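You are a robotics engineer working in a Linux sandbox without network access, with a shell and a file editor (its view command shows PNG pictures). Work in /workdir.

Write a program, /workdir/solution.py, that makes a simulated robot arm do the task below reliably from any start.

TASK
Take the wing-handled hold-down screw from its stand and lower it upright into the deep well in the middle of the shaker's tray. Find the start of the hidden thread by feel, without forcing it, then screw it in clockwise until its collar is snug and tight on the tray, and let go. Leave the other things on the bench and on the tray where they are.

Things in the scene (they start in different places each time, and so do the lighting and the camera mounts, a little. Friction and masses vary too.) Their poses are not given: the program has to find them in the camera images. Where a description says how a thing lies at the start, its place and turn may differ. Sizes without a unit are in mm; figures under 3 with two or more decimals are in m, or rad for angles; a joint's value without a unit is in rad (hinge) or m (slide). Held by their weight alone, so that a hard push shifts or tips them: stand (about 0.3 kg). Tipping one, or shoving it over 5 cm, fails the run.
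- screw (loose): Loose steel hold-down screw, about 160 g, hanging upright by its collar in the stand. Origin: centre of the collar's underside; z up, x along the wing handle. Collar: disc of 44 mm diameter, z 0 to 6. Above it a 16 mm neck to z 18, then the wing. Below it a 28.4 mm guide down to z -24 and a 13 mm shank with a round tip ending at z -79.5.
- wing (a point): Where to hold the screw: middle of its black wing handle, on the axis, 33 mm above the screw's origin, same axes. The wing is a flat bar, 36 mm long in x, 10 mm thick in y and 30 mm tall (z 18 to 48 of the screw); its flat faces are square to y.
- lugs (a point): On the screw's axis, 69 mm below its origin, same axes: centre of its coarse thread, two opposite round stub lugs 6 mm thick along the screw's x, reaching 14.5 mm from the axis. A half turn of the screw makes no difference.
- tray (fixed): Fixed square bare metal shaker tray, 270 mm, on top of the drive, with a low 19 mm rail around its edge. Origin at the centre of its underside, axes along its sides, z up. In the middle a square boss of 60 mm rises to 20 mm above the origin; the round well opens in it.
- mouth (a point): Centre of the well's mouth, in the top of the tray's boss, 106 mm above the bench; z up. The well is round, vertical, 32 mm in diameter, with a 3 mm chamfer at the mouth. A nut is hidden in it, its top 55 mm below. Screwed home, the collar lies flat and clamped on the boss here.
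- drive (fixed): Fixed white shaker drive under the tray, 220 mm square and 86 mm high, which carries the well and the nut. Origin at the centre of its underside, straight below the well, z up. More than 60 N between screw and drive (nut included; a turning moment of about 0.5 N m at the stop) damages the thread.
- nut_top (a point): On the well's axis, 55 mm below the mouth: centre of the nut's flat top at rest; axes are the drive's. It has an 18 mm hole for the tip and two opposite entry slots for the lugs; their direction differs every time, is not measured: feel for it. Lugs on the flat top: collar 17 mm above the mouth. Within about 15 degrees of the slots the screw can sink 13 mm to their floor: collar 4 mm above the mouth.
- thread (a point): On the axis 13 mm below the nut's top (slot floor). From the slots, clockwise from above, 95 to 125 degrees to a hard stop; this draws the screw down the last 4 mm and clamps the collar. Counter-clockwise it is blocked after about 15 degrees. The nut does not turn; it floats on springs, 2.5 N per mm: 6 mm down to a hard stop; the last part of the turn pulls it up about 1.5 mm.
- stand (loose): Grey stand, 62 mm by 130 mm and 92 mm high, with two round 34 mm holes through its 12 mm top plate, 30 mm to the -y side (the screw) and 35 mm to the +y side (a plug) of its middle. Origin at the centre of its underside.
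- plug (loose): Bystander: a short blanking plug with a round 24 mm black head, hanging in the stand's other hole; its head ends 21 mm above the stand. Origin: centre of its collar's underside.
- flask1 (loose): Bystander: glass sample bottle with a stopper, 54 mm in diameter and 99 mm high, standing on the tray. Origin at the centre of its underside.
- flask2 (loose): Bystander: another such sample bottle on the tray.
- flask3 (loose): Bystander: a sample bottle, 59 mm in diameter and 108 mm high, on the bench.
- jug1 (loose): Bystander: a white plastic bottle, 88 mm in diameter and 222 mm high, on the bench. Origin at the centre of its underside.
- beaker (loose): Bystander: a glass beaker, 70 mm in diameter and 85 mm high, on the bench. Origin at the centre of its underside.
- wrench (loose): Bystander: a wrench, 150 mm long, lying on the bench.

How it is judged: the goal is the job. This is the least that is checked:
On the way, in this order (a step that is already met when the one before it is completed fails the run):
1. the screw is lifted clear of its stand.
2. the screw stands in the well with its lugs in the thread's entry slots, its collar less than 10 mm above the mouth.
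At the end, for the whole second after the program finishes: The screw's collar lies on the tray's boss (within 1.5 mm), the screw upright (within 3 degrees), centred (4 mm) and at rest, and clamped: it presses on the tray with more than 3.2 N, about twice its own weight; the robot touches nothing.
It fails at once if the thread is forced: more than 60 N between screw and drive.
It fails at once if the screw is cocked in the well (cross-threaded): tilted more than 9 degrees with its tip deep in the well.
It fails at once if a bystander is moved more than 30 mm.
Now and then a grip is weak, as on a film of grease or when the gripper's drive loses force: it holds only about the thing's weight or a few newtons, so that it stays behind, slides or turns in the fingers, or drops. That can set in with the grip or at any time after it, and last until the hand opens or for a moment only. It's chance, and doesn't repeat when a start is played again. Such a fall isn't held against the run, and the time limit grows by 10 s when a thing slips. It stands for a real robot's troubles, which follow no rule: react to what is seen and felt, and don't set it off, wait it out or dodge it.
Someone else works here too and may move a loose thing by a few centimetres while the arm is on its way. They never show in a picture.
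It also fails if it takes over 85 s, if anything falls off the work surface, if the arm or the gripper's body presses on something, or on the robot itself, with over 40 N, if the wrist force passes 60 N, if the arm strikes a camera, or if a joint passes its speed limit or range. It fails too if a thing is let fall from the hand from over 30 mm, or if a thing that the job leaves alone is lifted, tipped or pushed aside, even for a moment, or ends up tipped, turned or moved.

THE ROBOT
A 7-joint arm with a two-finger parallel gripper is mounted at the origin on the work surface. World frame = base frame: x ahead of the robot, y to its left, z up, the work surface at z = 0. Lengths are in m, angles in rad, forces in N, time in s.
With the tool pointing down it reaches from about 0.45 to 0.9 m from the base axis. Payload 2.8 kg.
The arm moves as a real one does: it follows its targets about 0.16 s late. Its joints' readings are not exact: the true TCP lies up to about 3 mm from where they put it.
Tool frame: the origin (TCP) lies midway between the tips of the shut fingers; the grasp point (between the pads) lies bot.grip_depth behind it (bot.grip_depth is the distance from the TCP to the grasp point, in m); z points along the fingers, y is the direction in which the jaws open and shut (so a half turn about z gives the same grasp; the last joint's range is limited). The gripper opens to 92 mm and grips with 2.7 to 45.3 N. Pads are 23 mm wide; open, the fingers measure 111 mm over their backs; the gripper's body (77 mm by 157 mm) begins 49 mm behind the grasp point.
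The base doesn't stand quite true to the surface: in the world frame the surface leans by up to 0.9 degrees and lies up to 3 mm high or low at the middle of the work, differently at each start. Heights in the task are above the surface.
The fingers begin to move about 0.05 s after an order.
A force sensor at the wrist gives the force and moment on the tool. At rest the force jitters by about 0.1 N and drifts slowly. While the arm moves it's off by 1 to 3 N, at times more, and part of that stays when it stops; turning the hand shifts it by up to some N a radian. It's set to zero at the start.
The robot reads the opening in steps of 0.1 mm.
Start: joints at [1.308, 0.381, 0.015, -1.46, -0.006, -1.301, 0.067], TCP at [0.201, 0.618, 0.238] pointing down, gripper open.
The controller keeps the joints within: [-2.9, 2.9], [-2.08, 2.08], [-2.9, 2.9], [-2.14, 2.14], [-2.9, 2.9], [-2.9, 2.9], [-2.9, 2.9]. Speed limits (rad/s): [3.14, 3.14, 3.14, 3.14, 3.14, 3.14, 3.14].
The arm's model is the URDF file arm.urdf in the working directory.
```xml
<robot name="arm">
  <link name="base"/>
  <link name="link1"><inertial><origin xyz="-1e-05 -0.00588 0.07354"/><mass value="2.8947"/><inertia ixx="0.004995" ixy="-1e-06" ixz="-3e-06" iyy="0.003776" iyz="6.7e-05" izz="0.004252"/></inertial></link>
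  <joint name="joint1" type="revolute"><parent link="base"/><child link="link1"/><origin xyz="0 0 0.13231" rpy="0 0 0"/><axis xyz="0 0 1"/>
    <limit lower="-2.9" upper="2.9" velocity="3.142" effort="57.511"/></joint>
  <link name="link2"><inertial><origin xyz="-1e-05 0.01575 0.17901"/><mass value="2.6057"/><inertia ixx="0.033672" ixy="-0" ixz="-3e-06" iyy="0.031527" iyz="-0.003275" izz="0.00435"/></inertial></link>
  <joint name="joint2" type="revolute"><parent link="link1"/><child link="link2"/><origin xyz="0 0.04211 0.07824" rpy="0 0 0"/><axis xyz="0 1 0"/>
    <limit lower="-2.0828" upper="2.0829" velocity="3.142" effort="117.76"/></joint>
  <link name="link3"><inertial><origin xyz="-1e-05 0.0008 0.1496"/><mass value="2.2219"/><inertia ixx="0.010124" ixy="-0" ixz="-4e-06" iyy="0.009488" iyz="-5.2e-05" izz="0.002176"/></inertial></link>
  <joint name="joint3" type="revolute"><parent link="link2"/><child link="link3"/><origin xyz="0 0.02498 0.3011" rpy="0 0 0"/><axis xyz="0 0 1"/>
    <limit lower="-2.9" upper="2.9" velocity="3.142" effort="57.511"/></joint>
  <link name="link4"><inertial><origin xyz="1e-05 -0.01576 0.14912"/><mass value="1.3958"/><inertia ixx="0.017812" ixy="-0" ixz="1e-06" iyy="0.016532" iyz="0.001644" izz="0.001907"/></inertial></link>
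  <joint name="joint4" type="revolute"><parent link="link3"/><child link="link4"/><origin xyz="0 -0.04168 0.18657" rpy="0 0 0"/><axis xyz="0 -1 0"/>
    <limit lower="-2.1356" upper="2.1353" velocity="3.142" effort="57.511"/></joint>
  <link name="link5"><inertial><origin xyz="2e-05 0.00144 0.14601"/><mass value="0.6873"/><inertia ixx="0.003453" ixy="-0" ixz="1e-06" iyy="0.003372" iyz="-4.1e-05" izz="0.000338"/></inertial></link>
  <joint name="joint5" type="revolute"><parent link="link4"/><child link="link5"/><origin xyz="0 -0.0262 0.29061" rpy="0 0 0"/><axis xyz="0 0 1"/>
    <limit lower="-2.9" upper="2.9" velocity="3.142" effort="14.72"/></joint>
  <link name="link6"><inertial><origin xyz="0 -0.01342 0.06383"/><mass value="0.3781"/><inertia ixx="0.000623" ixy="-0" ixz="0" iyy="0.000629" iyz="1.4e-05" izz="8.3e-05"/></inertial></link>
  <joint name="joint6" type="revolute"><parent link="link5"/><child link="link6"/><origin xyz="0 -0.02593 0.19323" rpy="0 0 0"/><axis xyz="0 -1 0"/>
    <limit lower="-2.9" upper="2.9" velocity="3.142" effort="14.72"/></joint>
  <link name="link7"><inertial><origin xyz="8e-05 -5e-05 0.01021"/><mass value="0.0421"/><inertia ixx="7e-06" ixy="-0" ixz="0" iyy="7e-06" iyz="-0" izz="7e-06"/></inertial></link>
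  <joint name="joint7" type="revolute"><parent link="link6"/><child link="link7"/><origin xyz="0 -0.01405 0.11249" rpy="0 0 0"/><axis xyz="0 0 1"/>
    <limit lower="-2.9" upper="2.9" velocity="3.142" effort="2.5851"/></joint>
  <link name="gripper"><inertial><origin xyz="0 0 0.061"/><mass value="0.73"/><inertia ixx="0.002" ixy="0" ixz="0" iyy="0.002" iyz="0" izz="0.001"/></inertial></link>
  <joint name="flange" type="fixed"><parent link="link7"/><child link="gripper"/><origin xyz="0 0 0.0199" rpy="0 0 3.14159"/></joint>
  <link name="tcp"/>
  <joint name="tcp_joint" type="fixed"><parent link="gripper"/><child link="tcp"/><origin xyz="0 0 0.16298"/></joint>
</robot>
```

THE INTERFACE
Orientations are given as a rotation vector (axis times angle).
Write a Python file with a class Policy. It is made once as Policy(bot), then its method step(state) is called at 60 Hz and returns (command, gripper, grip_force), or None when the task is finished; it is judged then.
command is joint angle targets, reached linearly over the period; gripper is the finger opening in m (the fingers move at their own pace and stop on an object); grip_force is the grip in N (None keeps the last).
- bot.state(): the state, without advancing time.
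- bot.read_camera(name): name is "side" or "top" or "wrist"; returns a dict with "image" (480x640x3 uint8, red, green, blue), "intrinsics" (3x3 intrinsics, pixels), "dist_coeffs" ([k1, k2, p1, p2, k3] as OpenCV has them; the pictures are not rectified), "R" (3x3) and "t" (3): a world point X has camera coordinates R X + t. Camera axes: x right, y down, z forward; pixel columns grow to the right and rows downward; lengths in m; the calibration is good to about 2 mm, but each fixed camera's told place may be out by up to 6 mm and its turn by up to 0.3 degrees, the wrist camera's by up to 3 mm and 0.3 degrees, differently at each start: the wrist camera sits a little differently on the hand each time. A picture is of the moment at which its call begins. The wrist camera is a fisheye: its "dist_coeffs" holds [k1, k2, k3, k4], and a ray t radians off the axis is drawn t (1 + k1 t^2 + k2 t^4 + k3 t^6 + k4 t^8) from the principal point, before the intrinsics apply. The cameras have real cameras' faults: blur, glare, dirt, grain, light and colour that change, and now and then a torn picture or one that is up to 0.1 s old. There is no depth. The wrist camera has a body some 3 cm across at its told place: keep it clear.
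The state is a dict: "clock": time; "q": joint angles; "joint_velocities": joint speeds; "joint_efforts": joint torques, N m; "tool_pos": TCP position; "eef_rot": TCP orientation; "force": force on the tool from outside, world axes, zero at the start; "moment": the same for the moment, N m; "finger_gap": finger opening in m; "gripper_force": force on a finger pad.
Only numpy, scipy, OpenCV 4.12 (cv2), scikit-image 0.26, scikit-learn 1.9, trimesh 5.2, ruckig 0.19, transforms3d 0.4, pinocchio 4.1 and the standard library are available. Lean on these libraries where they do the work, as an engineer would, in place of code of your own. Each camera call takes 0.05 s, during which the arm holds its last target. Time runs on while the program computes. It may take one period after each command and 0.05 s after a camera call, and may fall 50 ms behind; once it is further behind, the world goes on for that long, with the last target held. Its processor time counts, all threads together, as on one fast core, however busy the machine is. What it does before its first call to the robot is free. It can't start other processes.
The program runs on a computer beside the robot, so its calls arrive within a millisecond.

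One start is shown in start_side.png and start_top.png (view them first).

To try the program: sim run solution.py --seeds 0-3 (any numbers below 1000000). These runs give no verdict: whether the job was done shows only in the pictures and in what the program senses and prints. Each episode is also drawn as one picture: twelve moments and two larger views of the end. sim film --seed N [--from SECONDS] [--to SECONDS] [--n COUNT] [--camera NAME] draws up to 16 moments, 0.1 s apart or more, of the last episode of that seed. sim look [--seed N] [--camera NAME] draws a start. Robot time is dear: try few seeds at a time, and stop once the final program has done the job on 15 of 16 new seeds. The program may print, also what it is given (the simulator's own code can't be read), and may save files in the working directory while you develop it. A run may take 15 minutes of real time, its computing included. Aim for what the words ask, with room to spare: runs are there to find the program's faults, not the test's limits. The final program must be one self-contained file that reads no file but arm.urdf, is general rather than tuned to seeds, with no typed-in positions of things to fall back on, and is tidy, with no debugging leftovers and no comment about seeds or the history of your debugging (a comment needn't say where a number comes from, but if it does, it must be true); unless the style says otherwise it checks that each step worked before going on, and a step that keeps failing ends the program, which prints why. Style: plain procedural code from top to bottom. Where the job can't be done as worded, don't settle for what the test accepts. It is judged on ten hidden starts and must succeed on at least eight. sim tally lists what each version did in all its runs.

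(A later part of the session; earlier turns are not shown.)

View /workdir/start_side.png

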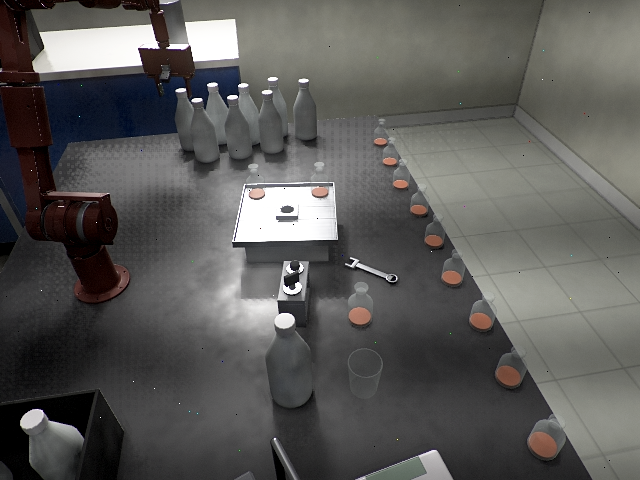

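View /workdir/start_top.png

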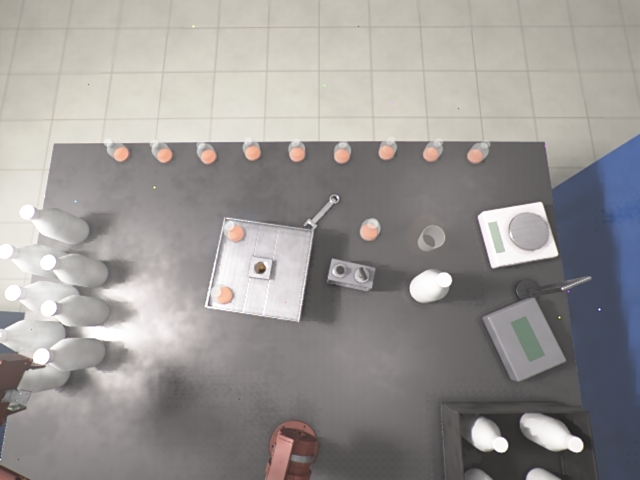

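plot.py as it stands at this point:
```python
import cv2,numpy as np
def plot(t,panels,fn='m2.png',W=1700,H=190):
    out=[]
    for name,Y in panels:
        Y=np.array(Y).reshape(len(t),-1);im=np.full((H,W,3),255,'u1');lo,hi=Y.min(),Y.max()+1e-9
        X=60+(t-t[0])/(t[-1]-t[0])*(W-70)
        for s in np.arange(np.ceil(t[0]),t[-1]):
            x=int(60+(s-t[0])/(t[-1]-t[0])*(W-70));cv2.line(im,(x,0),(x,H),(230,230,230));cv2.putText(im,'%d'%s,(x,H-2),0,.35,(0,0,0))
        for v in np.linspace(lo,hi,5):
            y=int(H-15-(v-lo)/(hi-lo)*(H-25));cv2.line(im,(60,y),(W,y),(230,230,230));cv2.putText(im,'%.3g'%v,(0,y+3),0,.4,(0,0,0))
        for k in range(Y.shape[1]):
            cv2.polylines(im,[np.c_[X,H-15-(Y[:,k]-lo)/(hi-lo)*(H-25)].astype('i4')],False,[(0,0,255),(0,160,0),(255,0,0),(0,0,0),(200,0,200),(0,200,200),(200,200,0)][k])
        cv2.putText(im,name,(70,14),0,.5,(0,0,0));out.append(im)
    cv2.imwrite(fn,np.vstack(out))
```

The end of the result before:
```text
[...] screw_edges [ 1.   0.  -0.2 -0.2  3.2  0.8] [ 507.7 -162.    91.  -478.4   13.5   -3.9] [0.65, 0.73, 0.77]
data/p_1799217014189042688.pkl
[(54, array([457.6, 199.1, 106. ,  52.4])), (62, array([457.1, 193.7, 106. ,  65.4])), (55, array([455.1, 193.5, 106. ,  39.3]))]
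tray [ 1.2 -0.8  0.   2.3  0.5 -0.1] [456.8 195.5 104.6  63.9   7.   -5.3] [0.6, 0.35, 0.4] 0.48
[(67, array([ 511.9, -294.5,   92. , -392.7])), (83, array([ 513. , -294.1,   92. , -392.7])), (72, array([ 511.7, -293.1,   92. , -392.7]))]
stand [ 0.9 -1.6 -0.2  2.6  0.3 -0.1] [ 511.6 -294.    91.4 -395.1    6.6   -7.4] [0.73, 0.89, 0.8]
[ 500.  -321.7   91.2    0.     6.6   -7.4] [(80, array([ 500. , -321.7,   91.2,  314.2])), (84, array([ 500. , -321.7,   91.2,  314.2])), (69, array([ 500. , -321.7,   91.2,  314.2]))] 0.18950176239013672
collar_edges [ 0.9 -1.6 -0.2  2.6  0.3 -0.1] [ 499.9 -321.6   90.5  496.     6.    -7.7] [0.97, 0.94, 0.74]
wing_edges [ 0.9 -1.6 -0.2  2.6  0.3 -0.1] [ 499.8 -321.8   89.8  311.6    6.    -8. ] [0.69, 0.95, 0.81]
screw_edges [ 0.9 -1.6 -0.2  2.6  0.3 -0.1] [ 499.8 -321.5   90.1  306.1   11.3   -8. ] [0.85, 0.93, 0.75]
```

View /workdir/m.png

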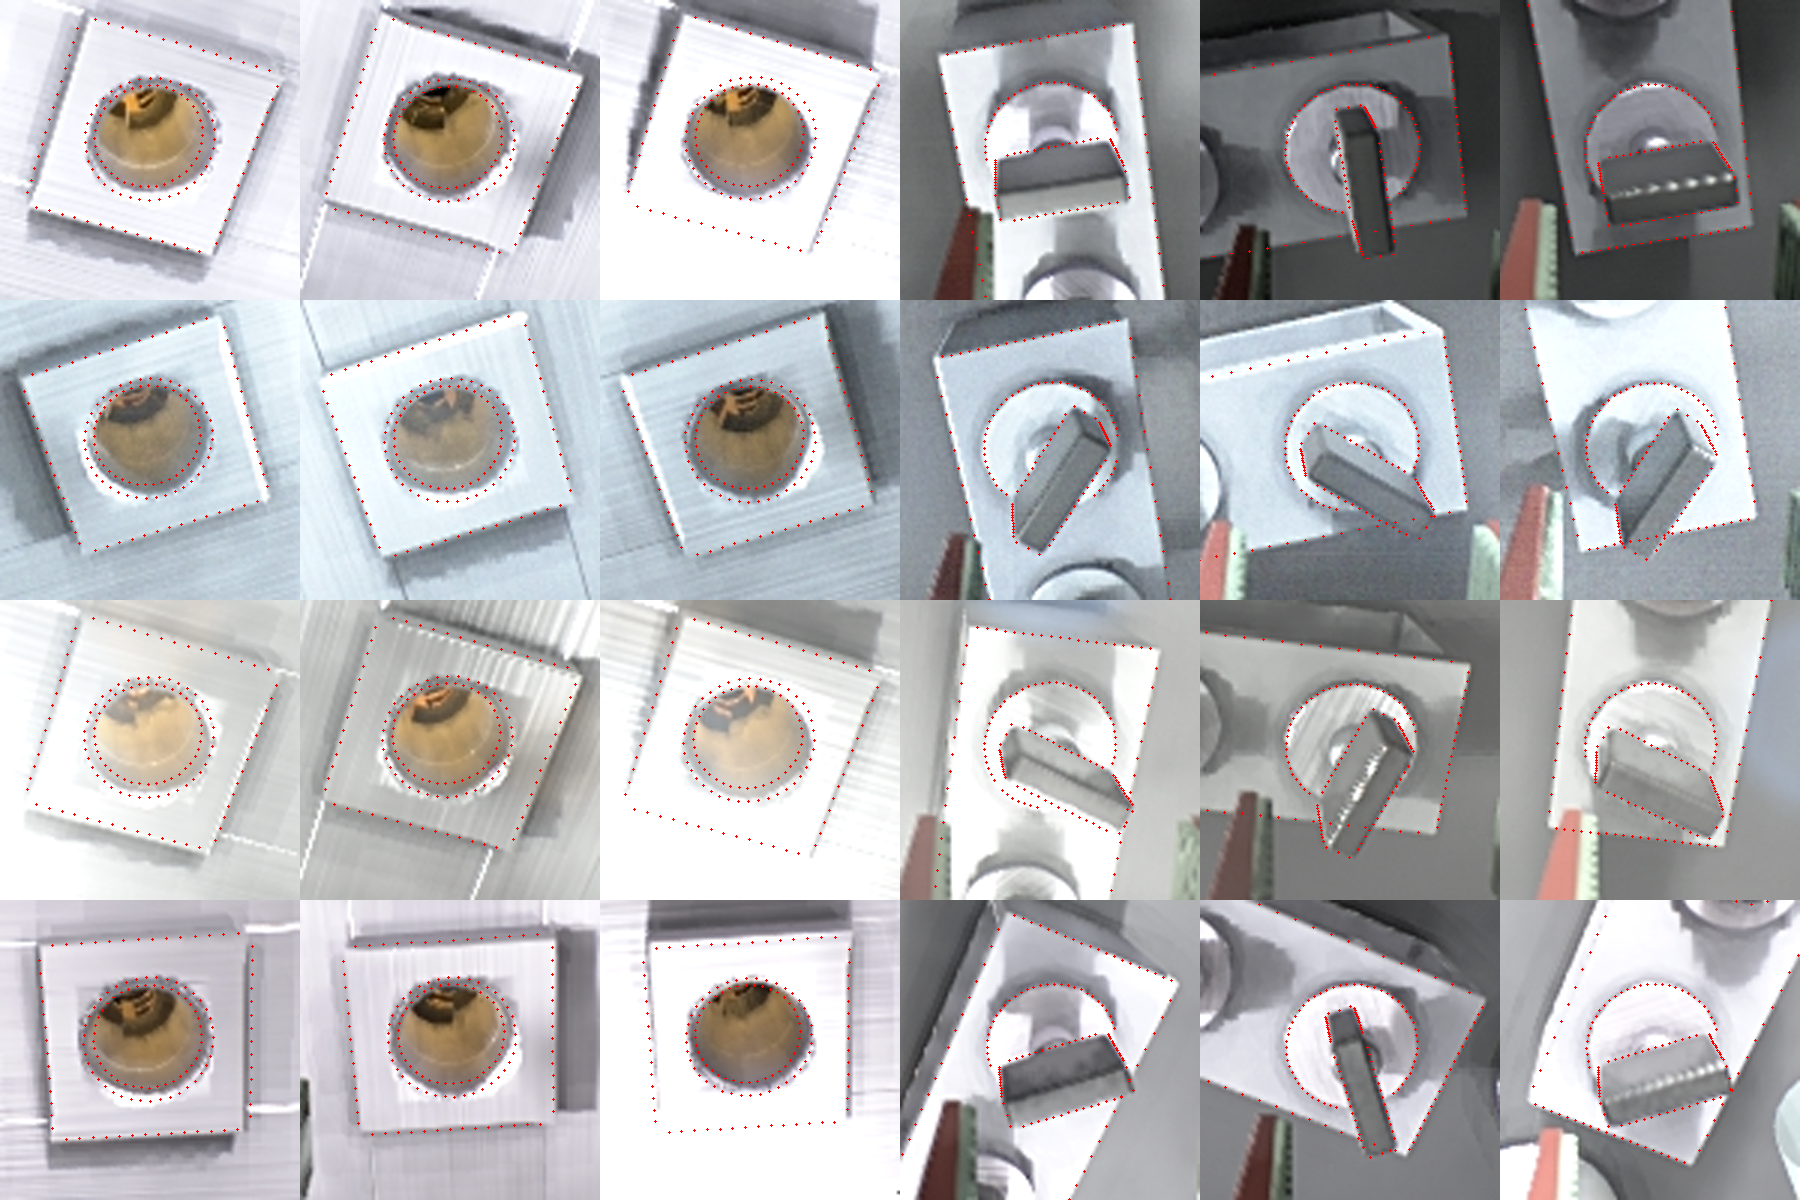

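```bash
cd /workdir; cat > part_head.py <<'E'
"""Take the hold-down screw from its stand and screw it into the shaker's well.

The job is the generator `job` at the end of the file. Every `yield` is one
control period. Lengths are in m, angles in rad, forces in N.

A hand pose is (x, y, z, yaw) of the TCP with the fingers pointing down.
A thing's pose is (x, y, z, yaw, lean about x, lean about y).
"""
from types import SimpleNamespace

import cv2
import numpy as np
import pinocchio as pin
import ruckig
from scipy import fft
from scipy.optimize import least_squares

cv2.setNumThreads(1)

DT = 1 / 60
MODEL = pin.buildModelFromUrdf("arm.urdf")
DATA = MODEL.createData()
TCP = MODEL.getFrameId("tcp")

# Sizes of the things.
MOUTH_HEIGHT = 0.106
STAND_HEIGHT = 0.092
SCREW_HOLE = np.array([0.0, -0.030, 0.0])    # in the stand's top
PLUG_HOLE = np.array([0.0, 0.035, 0.0])
WING_CENTRE = np.array([0.0, 0.0, 0.033])
WING_HALF = np.array([0.018, 0.005, 0.015])
SCREW_LENGTH = 0.0795                        # below the collar
TALLEST_BYSTANDER = 0.222
ROUNDING = 0.0005                            # how far inside a rounded edge its image lies

# Heights of the collar above the mouth.
LUGS_AT_MOUTH = 0.072
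GUIDE_AT_MOUTH = 0.024
ON_NUT = 0.017
ON_SLOT_FLOOR = 0.004

# The hand.
GRIP_HEIGHT = 0.035                          # grasp point above the collar's underside
WIDE, AJAR = 0.092, 0.040                    # finger openings
FIRM_GRIP = 42.0
TURNING_GRIP = 12.0
HAND_ROW = 335                               # below this image row the wrist camera sees the hand


class Failed(Exception):
    """A step that cannot be completed; the text says why."""

E
cat > part_vis.py <<'E'

# ---------------------------------------------------------------- outlines
# An outline has a row per edge point: position (3), direction (3), contrast (1).
# Contrast is +1 where the inside is the darker side, -1 where the brighter, 0 if unknown.

def ring(centre, radius, count, contrast=0):
    angle = 2 * np.pi * np.arange(count) / count
    c, s, zero = np.cos(angle), np.sin(angle), np.zeros(count)
    return np.c_[centre + radius * np.c_[c, s, zero], -s, c, zero, zero + contrast]


def rectangle(size_x, size_y, z, count, contrast=0):
    corners = np.c_[np.array([[1, -1], [1, 1], [-1, 1], [-1, -1]]) * [size_x / 2, size_y / 2], [z] * 4]
    share = np.arange(1, count + 1)[:, None] / (count + 1)
    sides = []
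    for a, b in zip(corners, np.roll(corners, -1, axis=0)):
        direction = (b - a) / np.linalg.norm(b - a)
        sides.append(np.c_[a + share * (b - a), np.tile([*direction, contrast], (count, 1))])
    return np.vstack(sides)


# The tray's origin is the mouth here, and the stand's the middle of its top.
TRAY = np.vstack([ring([0, 0, -0.0015], 0.0175, 48, 1),
                  rectangle(0.060 - 2 * ROUNDING, 0.060 - 2 * ROUNDING, 0, 14),
                  rectangle(0.270, 0.270, -0.001, 24, -1)])
STAND_TOP = rectangle(0.062, 0.130, 0, 20)
STAND = np.vstack([STAND_TOP, ring(PLUG_HOLE + [0, 0, 0.021], 0.012 - ROUNDING, 16)])
LOADED_STAND = np.vstack([STAND_TOP, ring(SCREW_HOLE, 0.022, 36), ring(PLUG_HOLE, 0.021, 36)])
COLLAR = ring([0, 0, 0.006 - ROUNDING], 0.022 - ROUNDING, 60)


def screw_outline(eye):
    """The wing's silhouette and the collar's unhidden rim, seen from `eye` in the screw's frame."""
    half = WING_HALF - ROUNDING
    parts = []
    for along in range(3):
        i, j = (along + 1) % 3, (along + 2) % 3
        for side_i, side_j in ((1, 1), (1, -1), (-1, 1), (-1, -1)):
            sees_i = side_i * (eye - WING_CENTRE)[i] > half[i]
            sees_j = side_j * (eye - WING_CENTRE)[j] > half[j]
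            if sees_i == sees_j:
                continue
            edge = np.zeros((int(half[along] / 0.0012), 7))
            edge[:, i], edge[:, j] = side_i * half[i], side_j * half[j]
            edge[:, along] = np.linspace(-0.8, 0.8, len(edge)) * half[along]
            edge[:, :3] += WING_CENTRE
            edge[:, 3 + along] = side_i * side_j * (1 if sees_i else -1)
            edge[:, 6] = 1
            parts.append(edge)
    rim = COLLAR[:, :3]
    near, far = [(WING_CENTRE + s * (half + 0.002) - rim) / (eye - rim) for s in (-1, 1)]
    hidden = np.minimum(near, far).max(axis=1) < np.maximum(near, far).min(axis=1)
    return np.vstack(parts + [COLLAR[~hidden]])


# ---------------------------------------------------------------- vision

def take_picture(robot, name):
    view = dict(robot.bot.read_camera(name))
    view["grey"] = cv2.cvtColor(view["image"], cv2.COLOR_RGB2GRAY).astype(np.float32)
    smooth = cv2.GaussianBlur(view["grey"], (0, 0), 0.6)
    view["gradient"] = np.dstack([cv2.Sobel(smooth, -1, 1, 0), cv2.Sobel(smooth, -1, 0, 1)]) / 8
    return view


def project(view, points):
    in_camera = (points @ view["R"].T + view["t"]).reshape(-1, 1, 3)
    lens = cv2.fisheye if len(view["dist_coeffs"]) == 4 else cv2
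    pixels = lens.projectPoints(in_camera, np.zeros(3), np.zeros(3), view["intrinsics"], view["dist_coeffs"])[0]
    return pixels.reshape(points.shape[:-1] + (2,))


def remount(view, mount):
    """The view with its camera shifted by mount[:3] and turned by mount[3:]."""
    turn = pin.exp3(mount[3:])
    return dict(view, R=turn @ view["R"], t=turn @ view["t"] + mount[:3])


def rotation(pose):
    return pin.exp3(np.array([pose[4], pose[5], 0.0])) @ pin.exp3(np.array([0.0, 0.0, pose[3]]))


def place(pose, points):
    return points @ rotation(pose).T + pose[:3]


def plan_edges(view, x, y, z):
    """Edges of the picture redrawn on the level grid x, y at height z, as doubled-angle phasors."""
    coarse = [cv2.resize(axis[None], (len(axis) // 8, 1))[0] for axis in (x, y)]
    grid = np.meshgrid(*coarse, [z], indexing="ij")
    pixels = cv2.resize(project(view, np.concatenate(grid, axis=2)).astype(np.float32), (len(y), len(x)))
    plan = cv2.remap(view["grey"], pixels, None, cv2.INTER_LINEAR, borderMode=cv2.BORDER_REPLICATE)
    plan = cv2.GaussianBlur(plan, (0, 0), 0.8)
    along = 1j * cv2.Sobel(plan, -1, 0, 1) - cv2.Sobel(plan, -1, 1, 0)
    size = np.abs(along)
    field = along ** 2 / (size ** 2 + max(3 * np.median(size), 8.0) ** 2)
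    return cv2.GaussianBlur(field.real, (0, 0), 0.9) + 1j * cv2.GaussianBlur(field.imag, (0, 0), 0.9)


def scan(views, outline, x, y, z, yaws, allowed):
    """Best (score, pose) of a level outline over the allowed cells of the grid x, y."""
    spectrum = fft.fft2(np.mean([plan_edges(view, x, y, z) for view in views], axis=0))
    best = (-np.inf, None)
    for yaw in yaws:
        turn = np.exp(1j * yaw)
        cells = (outline[:, 0] + 1j * outline[:, 1]) * turn / (x[1] - x[0])
        template = np.zeros(spectrum.shape, np.complex64)
        np.add.at(template, (np.rint(cells.real).astype(int), np.rint(cells.imag).astype(int)),
                  ((outline[:, 3] + 1j * outline[:, 4]) * turn) ** 2 / len(outline))
        score = fft.ifft2(spectrum * fft.fft2(template).conj()).real * allowed
        i, j = np.unravel_index(score.argmax(), score.shape)
        if score[i, j] > best[0]:
            best = (score[i, j], np.array([x[i], y[j], z, yaw, 0.0, 0.0]))
    return best


def draw_outline(view, outline, pose):
    """The outline's rows that the wrist camera can see, their pixels and their normals."""
    if callable(outline):
        outline = outline(rotation(pose).T @ (-view["R"].T @ view["t"] - pose[:3]))
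    pixels = project(view, place(pose, outline[:, :3]))
    step = project(view, place(pose, outline[:, :3] + 1e-4 * outline[:, 3:6])) - pixels
    normals = np.c_[-step[:, 1], step[:, 0]] / np.linalg.norm(step, axis=1)[:, None]
    seen = pixels[:, 1] < HAND_ROW
    if seen.sum() < 10:
        raise Failed("the thing looked for is out of the wrist camera's sight")
    return outline[seen], pixels[seen], normals[seen]


def edge_strength(view, rows, spots, normals):
    """Strength of a matching edge at each of several spots per outline row."""
    gradient = cv2.remap(view["gradient"], spots.astype(np.float32), None, cv2.INTER_LINEAR)
    gx, gy = gradient[..., 0], gradient[..., 1]
    normals, contrast = normals.astype(np.float32), rows[:, 6:].astype(np.float32)
    across = gx * normals[:, :1] + gy * normals[:, 1:]
    return np.abs(across) ** 3 / (gx * gx + gy * gy + 1e-6) * (across * contrast >= 0)


def search(view, outline, pose, reach, turns):
    """Best (score, pose) within `reach` pixels of `pose`, trying the given extra turns."""
    shifts = np.mgrid[-reach:reach + 1, -reach:reach + 1].reshape(2, -1).T
    best = (-np.inf, None, None)
    for turn in turns:
        trial = pose + [0, 0, 0, turn, 0, 0]
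        rows, pixels, normals = draw_outline(view, outline, trial)
        strength = edge_strength(view, rows, pixels[:, None] + shifts, normals)
        scores = (strength / (strength + 5)).mean(axis=0)
        if scores.max() > best[0]:
            best = (scores.max(), trial, shifts[scores.argmax()])
    score, pose, shift = best
    pixels = project(view, pose[:3] + np.array([[0, 0, 0], [0.001, 0, 0], [0, 0.001, 0]]))
    pose[:2] += 0.001 * np.linalg.solve((pixels[1:] - pixels[0]).T, shift)
    return score, pose


def nearest_edges(view, outline, pose, reach):
    """For the outline's points: the nearest strong edge in the picture, its normal and a weight."""
    rows, pixels, normals = draw_outline(view, outline, pose)
    offsets = np.arange(-2 * reach, 2 * reach + 0.01, 0.2)
    strength = edge_strength(view, rows, pixels[:, None] + offsets[:, None] * normals[:, None], normals)
    inner = strength[:, 1:-1]
    peaks = inner * (inner >= strength[:, 2:]) * (inner > strength[:, :-2])
    chosen = (peaks * np.exp(-0.5 * (offsets[1:-1] / reach) ** 2)).argmax(axis=1)
    height = peaks[np.arange(len(peaks)), chosen]
    return rows[:, :3], pixels + normals * offsets[chosen + 1, None], normals, height / (height + 4)


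def fit(views, outline, starts, pose_spread, mount, mount_spread=np.zeros(6)):
    """Fit a thing's pose, and the camera's mount, to the edges in wrist views.

    `starts` has a rough pose per view; the spreads say how far each figure may be off.
    Returns the pose, the mount and, per view, the share of the outline that lies on edges.
    """
    prior = np.r_[np.mean(starts, axis=0), mount]
    spread = np.r_[pose_spread, mount_spread]
    free = np.diag(spread)[:, spread > 0]
    change = np.zeros(free.shape[1])

    def misses(change):
        guess = prior + free @ change
        return [((project(remount(view, guess[6:]), place(guess[:6], points)) - pixels) * normals).sum(axis=1)
                for view, (points, pixels, normals, _) in zip(views, edges)]

    def residuals(change):
        miss = np.concatenate(misses(change))
        return np.r_[weights * miss / (1 + (miss / 0.5) ** 2) ** 0.25, change]

    for reach in (1.5, 1.2, 1.0):
        edges = [nearest_edges(remount(view, mount), outline, start, reach) for view, start in zip(views, starts)]
        weights = np.concatenate([found[3] for found in edges])
        change = least_squares(residuals, change, max_nfev=5).x
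        pose, mount = np.split(prior + free @ change, 2)
        starts = [pose] * len(views)
    support = [np.mean((found[3] > 0.3) & (np.abs(miss) < 1.0)) for found, miss in zip(edges, misses(change))]
    return pose, mount, np.array(support)

E
cat > part_mot.py <<'E'

# ---------------------------------------------------------------- motion

def joints_for(pose, joints):
    """Joint angles near `joints` for a hand pose; joint 3 is left where it is."""
    joints, used = joints.copy(), [0, 1, 3, 4, 5, 6]
    c, s = np.cos(pose[3]), np.sin(pose[3])
    wanted = np.array([[c, s, 0], [s, -c, 0], [0, 0, -1]])
    for _ in range(3):
        jacobian = pin.computeFrameJacobian(MODEL, DATA, joints, TCP, pin.LOCAL_WORLD_ALIGNED)
        tool = pin.updateFramePlacement(MODEL, DATA, TCP)
        error = np.r_[pose[:3] - tool.translation, pin.log3(wanted @ tool.rotation.T)]
        joints[used] += np.linalg.solve(jacobian[:, used], error)
    return joints


def nearest_angle(angle, near, period):
    return near + (angle - near + period / 2) % period - period / 2


def hand_pose(robot):
    """Where the hand is now, as opposed to its target."""
    x_axis = pin.exp3(np.asarray(robot.state["eef_rot"]))[:, 0]
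    yaw = nearest_angle(np.arctan2(x_axis[1], x_axis[0]), robot.target[3], 2 * np.pi)
    return np.r_[robot.state["tool_pos"], yaw]


def bearing(point):
    """The hand's yaw above a point when the last joint is in the middle of its range."""
    return np.arctan2(point[1], point[0])


def tick(robot):
    """Send the target for one period, then update the smoothed wrist force and moment."""
    robot.joints = joints_for(robot.target, robot.joints)
    robot.state = yield robot.joints, robot.opening, robot.grip
    robot.wrench += 0.35 * (np.r_[robot.state["force"], robot.state["moment"]] - robot.zero - robot.wrench)


def wait(robot, seconds):
    for _ in range(round(seconds / DT)):
        yield from tick(robot)


def tare(robot):
    """Take the present wrist load as zero."""
    readings = []
    for _ in range(12):
        yield from tick(robot)
        readings.append(np.r_[robot.state["force"], robot.state["moment"]])
    robot.zero, robot.wrench = np.mean(readings, axis=0), np.zeros(6)


def move(robot, goal, speed=0.4, acceleration=1.0, stop=lambda: False):
    """Move in a straight line. Returns False if `stop` ended the move early."""
    order = ruckig.InputParameter(4)
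    order.current_position, order.target_position = list(robot.target), list(goal)
    order.max_velocity = [speed] * 3 + [2.0]
    order.max_acceleration = [acceleration] * 3 + [5.0]
    order.max_jerk = [5 * acceleration] * 3 + [30.0]
    order.synchronization = ruckig.Synchronization.Phase
    path = ruckig.Trajectory(4)
    ruckig.Ruckig(4).calculate(order, path)
    for t in np.arange(DT, path.duration + DT, DT):
        robot.target = np.array(path.at_time(min(t, path.duration))[0])
        yield from tick(robot)
        if stop():
            return False
    return True


def move_to_height(robot, z, **options):
    return (yield from move(robot, [*robot.target[:2], z, robot.target[3]], **options))


def settle(robot):
    """Wait until the hand has come to rest on its target."""
    for _ in range(60):
        error = hand_pose(robot) - robot.target
        if np.linalg.norm(error[:3]) < 0.0005 and abs(error[3]) < 0.003:
            break
        yield from tick(robot)
    yield from wait(robot, 0.12)


def look_from(robot, pose):
    yield from move(robot, pose)
    yield from settle(robot)
    return take_picture(robot, "wrist")

E
cat > part_job.py <<'E'

# ---------------------------------------------------------------- finding things

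def locate_roughly(robot):
    """Rough poses of the tray and the stand, from the two fixed cameras."""
    x, y = 0.20 + 0.003 * np.arange(256), -0.60 + 0.003 * np.arange(400)
    grid = np.stack(np.meshgrid(x, y, indexing="ij"), axis=2)
    reachable = np.abs(np.linalg.norm(grid, axis=2) - 0.63) < 0.27
    for _ in range(3):
        views = [take_picture(robot, name) for name in ("top", "side")]
        tray_score, tray = scan(views, TRAY, x, y, MOUTH_HEIGHT, np.radians(np.arange(-45, 45, 3)), reachable)
        off_tray = np.abs((grid - tray[:2]) @ rotation(tray)[:2, :2]).max(axis=2) > 0.155
        stand_score, stand = scan(views, LOADED_STAND, x, y, STAND_HEIGHT + 0.003,
                                  np.radians(np.arange(0, 360, 6)), reachable & off_tray)
        print("rough", tray_score, tray, stand_score, stand)
        if tray_score > 0.25 and stand_score > 0.2:
            return tray, stand
        yield from wait(robot, 0.3)
    raise Failed("the fixed cameras do not show the tray and the stand")


def measure_well(robot, tray):
    views, starts = [], []
    for turn in (2.0, 0.0, -2.0):
        view = yield from look_from(robot, [*tray[:2], MOUTH_HEIGHT + 0.06, bearing(tray) + turn])
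        score, start = search(view, TRAY, tray, 16, np.radians(np.arange(-3, 3.1, 1)))
        views.append(view)
        starts.append(start)
    well, robot.mount, support = fit(views, TRAY, starts, [0.02, 0.02, 0.005, 0.1, 0.008, 0.008],
                                     np.zeros(6), np.repeat([0.002, 0.003], 3))
    print("well", well*1e3, robot.mount*1e3, support)
    return well


def see_screw_in_stand(robot, view, near):
    x, y = [centre + 0.002 * np.arange(-80, 80) for centre in near[:2]]
    allowed = np.hypot(*np.meshgrid(x - near[0], y - near[1], indexing="ij")) < 0.085
    mounted = remount(view, robot.mount)
    sc, rough = scan([mounted], LOADED_STAND, x, y, near[2], np.radians(np.arange(0, 180, 4)), allowed)
    rough[4:] = near[4:]
    options = []
    for flip in (0, np.pi):
        _, stand = search(mounted, STAND, rough + [0, 0, 0, flip, 0, 0], 6, np.radians([-4, -2, 0, 2, 4]))
        hole = np.r_[place(stand, SCREW_HOLE), 0, stand[4:]]
        options.append((*search(mounted, screw_outline, hole, 4, np.radians(np.arange(0, 180, 6))), stand))
    print("options", sc, [o[0] for o in options])
    _, screw, stand = max(options, key=lambda option: option[0])
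    stand, _, s1 = fit([view], STAND, [stand], [0.01, 0.01, 0.004, 0.1, 0, 0], robot.mount)
    screw[2] = stand[2]
    _, screw = search(mounted, screw_outline, screw, 3, np.radians([-3, 0, 3]))
    screw, _, s2 = fit([view], screw_outline, [screw], [0.01, 0.01, 0, 0.1, 0, 0], robot.mount)
    print("screw", stand*1e3, screw*1e3, s1, s2)
    return stand, screw


def feel(robot, press, down_speed, turn_rate, gain=1.0):
    """One period of compliant motion."""
    force = robot.wrench[:3]
    side = np.linalg.norm(force[:2])
    robot.target[:2] += DT * min(0.0006 * max(side - 2.0, 0.0), 0.005) * force[:2] / (side + 1e-9)
    robot.target[2] -= DT * down_speed * np.clip(1 - force[2] / press, -1, 1)
    robot.target[3] += DT * turn_rate
    yield from tick(robot)


def job(robot):
    tray, stand = yield from locate_roughly(robot)
    yield from move_to_height(robot, TALLEST_BYSTANDER + 0.06)
    yield from move(robot, [*tray[:2], robot.target[2], bearing(tray) + 2.0])
    well = yield from measure_well(robot, tray)
    stand[4:] = well[4:]
    yield from move(robot, [*tray[:2], TALLEST_BYSTANDER + 0.02, bearing(tray) - 1.2])
    view = yield from look_from(robot, [*stand[:2], robot.target[2], bearing(stand)])
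    stand, screw = see_screw_in_stand(robot, view, stand)
    yaw = nearest_angle(screw[3], bearing(screw), np.pi)
    for turn in (-np.sign(yaw-bearing(screw))*np.pi/2, 0):
        view = yield from look_from(robot, [*screw[:2], 0.18, yaw + turn])
        stand, screw = see_screw_in_stand(robot, view, stand)
    yaw = nearest_angle(screw[3], yaw, np.pi)
    robot.opening = AJAR
    hang = GRIP_HEIGHT - robot.bot.grip_depth
    yield from look_from(robot, [*screw[:2], screw[2] + hang, yaw])
    yield from tare(robot)
    robot.opening = 0
    yield from wait(robot, 0.6)
    take_picture(robot, "wrist")
    yield from move_to_height(robot, 0.34)
    yield from move(robot, [*well[:2], 0.34, bearing(well) - 1.2], acceleration=0.7)
    yield from look_from(robot, [*well[:2], well[2] + hang + SCREW_LENGTH + 0.02, robot.target[3]])
    yield from tare(robot)
    height = lambda: robot.state["tool_pos"][2] - hang - well[2]
    yield from move_to_height(robot, well[2] + hang + LUGS_AT_MOUTH + 0.005)
    for _ in range(600):
        yield from feel(robot, 6, 0.012 if height() < 0.035 or height() > 0.062 else 0.03, 0)
        if robot.wrench[2] > 4 and height() < 0.02: break
    print("contact", robot.state["clock"], height())
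    for _ in range(30):
        yield from feel(robot, 6, 0.005, 0)
    take_picture(robot, "wrist")
    if height() > 0.009:
        for _ in range(330):
            yield from feel(robot, 6, 0.005, 0.6)
            if robot.wrench[2] < 2.5: break
        print("slot", robot.state["clock"], height(), hand_pose(robot)[3])
        for _ in range(300):
            yield from feel(robot, 6, 0.012, 0)
            if robot.wrench[2] > 3 and height() < 0.009: break
    print("floor", robot.state["clock"], height(), hand_pose(robot)[3])
    start = robot.target[3]
    robot.grip = TURNING_GRIP
    for _ in range(900):
        yield from feel(robot, 3, 0.0015, -0.6 if start - robot.target[3] < 1.3 else -0.2)
        if robot.wrench[5] > 0.15: break
    print("stop", robot.state["clock"], height(), np.degrees(start - hand_pose(robot)[3]))
    robot.target[3] = hand_pose(robot)[3]
    yield from wait(robot, 0.7)
    robot.opening = AJAR
    yield from wait(robot, 0.5)
    yield from look_from(robot, robot.target + [0, 0, 0.05, 0])

E
cat > part_tail.py <<'E'

class Policy:
    def __init__(self, bot):
        state = bot.state()
        self.robot = robot = SimpleNamespace(
            bot=bot, state=state, joints=np.array(state["q"]), target=np.zeros(4), opening=WIDE,
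            grip=FIRM_GRIP, zero=np.zeros(6), wrench=np.zeros(6), mount=np.zeros(6))
        robot.target = hand_pose(robot)
        self.job, self.started = job(robot), False

    def step(self, state):
        try:
            command = self.job.send(state if self.started else None)
        except StopIteration:
            return None
        except Failed as reason:
            print("Stopped:", reason)
            return None
        self.started = True
        return command
E
cat > devwrap.py <<'E'

import pickle as _p, time as _t
np.set_printoptions(suppress=True, precision=2, linewidth=200)
_OUT={'log':[],'views':[]}
_tp=take_picture
def take_picture(robot,name):
    v=_tp(robot,name);_OUT['views'].append({**{k:v[k] for k in('image','R','t','intrinsics','dist_coeffs')},'name':name,'state':robot.state,'mount':robot.mount.copy()});return v
_P=Policy
class Policy(_P):
    def step(s,st):
        try: o=super().step(st)
        except Exception:
            import traceback;traceback.print_exc();print(traceback.format_exc());o=None
        r=s.robot;_OUT['log'].append((st,r.target.copy(),r.wrench.copy(),r.grip))
        if o is None or (st['clock']>83 and 'saved' not in _OUT):
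            _OUT['saved']=1;fn='data/r_%d.pkl'%(_t.time_ns()//10**6%10**9);_p.dump(_OUT,open(fn,'wb'));print(fn)
        return o
E
cat > mk.sh <<'E'
cat part_head.py part_vis.py part_mot.py part_job.py part_tail.py > solution.py; cat solution.py devwrap.py > dev.py
E
cat > pl.py <<'E'
import pickle,sys,glob,numpy as np,cv2
from plot import plot
d=pickle.load(open(glob.glob('data/r_*%s*'%sys.argv[1])[0],'rb'));t0=float(sys.argv[2]);t1=float(sys.argv[3]) if len(sys.argv)>3 else 999
L=[l for l in d['log'] if t0<=l[0]['clock']<=t1]
g=lambda k:np.array([l[0][k] for l in L]);P=np.array([l[1] for l in L]);W=np.array([l[2] for l in L])
plot(g('clock'),[('z',np.c_[g('tool_pos')[:,2],P[:,2]]*1e3),('xy',np.clip(np.c_[g('tool_pos')[:,:2],P[:,:2]]-np.tile(P[-1,:2],2),-.005,.005)*1e3),('yaw',np.degrees(P[:,3])),('F',W[:,:3]),('Mxy',W[:,3:5]),('Mz',np.c_[W[:,5],g('moment')[:,2]]),('gap',np.clip(g('finger_gap')*1e3,8,15)),('gripF',g('gripper_force'))],H=160)
V=[cv2.putText(cv2.resize(v['image'][190:350,280:440,::-1],None,fx=2,fy=2,interpolation=cv2.INTER_CUBIC),'%.1f'%v['state']['clock'],(5,15),0,.5,(0,0,255)) for v in d['views'] if v['name']=='wrist' and t0<=v['state']['clock']<=t1]
V+=[V[0]*0]*(-len(V)%6);cv2.imwrite('m.png',np.vstack([np.hstack(V[i:i+6]) for i in range(0,len(V),6)]))
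E
sh mk.sh; sim run dev.py --seeds 1-2
```

```text
seed 1: ran (37.88 s, 0.05 s of it while the program computed)
  peaks (forces smoothed over 0.04 s; joint_speed as a share of its limit): {'wrist_N': 5.83, 'joint_speed': 0.82}
  printed:
    rough 0.44064072 [0.61 0.12 0.11 0.31 0.   0.  ] 0.3543291 [ 0.53 -0.16  0.1   3.35  0.    0.  ]
    well [615.91 110.2  106.33 318.65  -0.27  15.17] [-0.72 -0.91 -0.33 -1.93 -0.78 -0.15] [0.77 0.75 0.79]
    options 0.614118 [np.float32(0.66930187), np.float32(0.5398523)]
    screw [ 535.52 -169.1    95.37  204.34   -0.27   15.17] [ 540.41 -198.13   95.37 1000.49   -0.27   15.17] [0.92] [0.85]
    options 0.50707436 [np.float32(0.758269), np.float32(0.4753553)]
    screw [ 535.53 -169.44   95.54  207.59   -0.27   15.17] [ 540.24 -198.58   95.54 1014.11   -0.27   15.17] [0.81] [0.92]
    options 0.58769643 [np.float32(0.67414683), np.float32(0.46837503)]
    screw [ 534.67 -168.76   95.18  204.31   -0.27   15.17] [ 539.57 -197.96   95.18 1069.58   -0.27   15.17] [0.98] [0.83]
    contact 25.5667 0.016194360802333843
    slot 28.35 0.014979238472086862 0.22694712055170374
    floor 29.55 0.0038109665999035564 0.3170077592448619
    stop 34.35 0.0016702274235105424 102.88621051904218
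    data/r_217560749.pkl
seed 2: ran (46.32 s, 0.05 s of it while the program computed)
  peaks (forces smoothed over 0.04 s; joint_speed as a share of its limit): {'wrist_N': 5.96, 'joint_speed': 0.68}
  printed:
    rough 0.6842129 [ 0.5   0.23  0.11 -0.26  0.    0.  ] 0.44916496 [ 0.52 -0.13  0.1   6.18  0.    0.  ]
    well [ 493.77  225.6   108.22 -283.39    9.39   -0.8 ] [ 1.71  0.87 -0.11  1.5   1.72  0.24] [0.77 0.73 0.64]
    options 0.6189337 [np.float32(0.4603191), np.float32(0.6895962)]
    screw [ 511.95 -132.21   92.05 6161.17    9.39   -0.8 ] [ 507.89 -161.58   92.05 2715.21    9.39   -0.8 ] [0.91] [0.9]
    options 0.61316127 [np.float32(0.461759), np.float32(0.671699)]
    screw [ 511.41 -131.74   92.32 6160.73    9.39   -0.8 ] [ 507.46 -161.64   92.32 2650.52    9.39   -0.8 ] [0.95] [0.79]
    options 0.46313256 [np.float32(0.5004871), np.float32(0.53743124)]
    screw [ 512.   -132.21   91.78 6161.18    9.39   -0.8 ] [ 508.27 -162.26   91.78 2771.21    9.39   -0.8 ] [0.82] [0.72]
    contact 27.2333 0.003281458476732682
    floor 27.7333 0.0022766988832100127 -0.7713940185928014
    stop 42.7833 0.0017768362122086018 92.42091932356104
    data/r_217579693.pkl
seed 1 drawn, picture: /workdir/pics/film_22_1.png
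seed 2 drawn, picture: /workdir/pics/film_22_2.png
2 run
```

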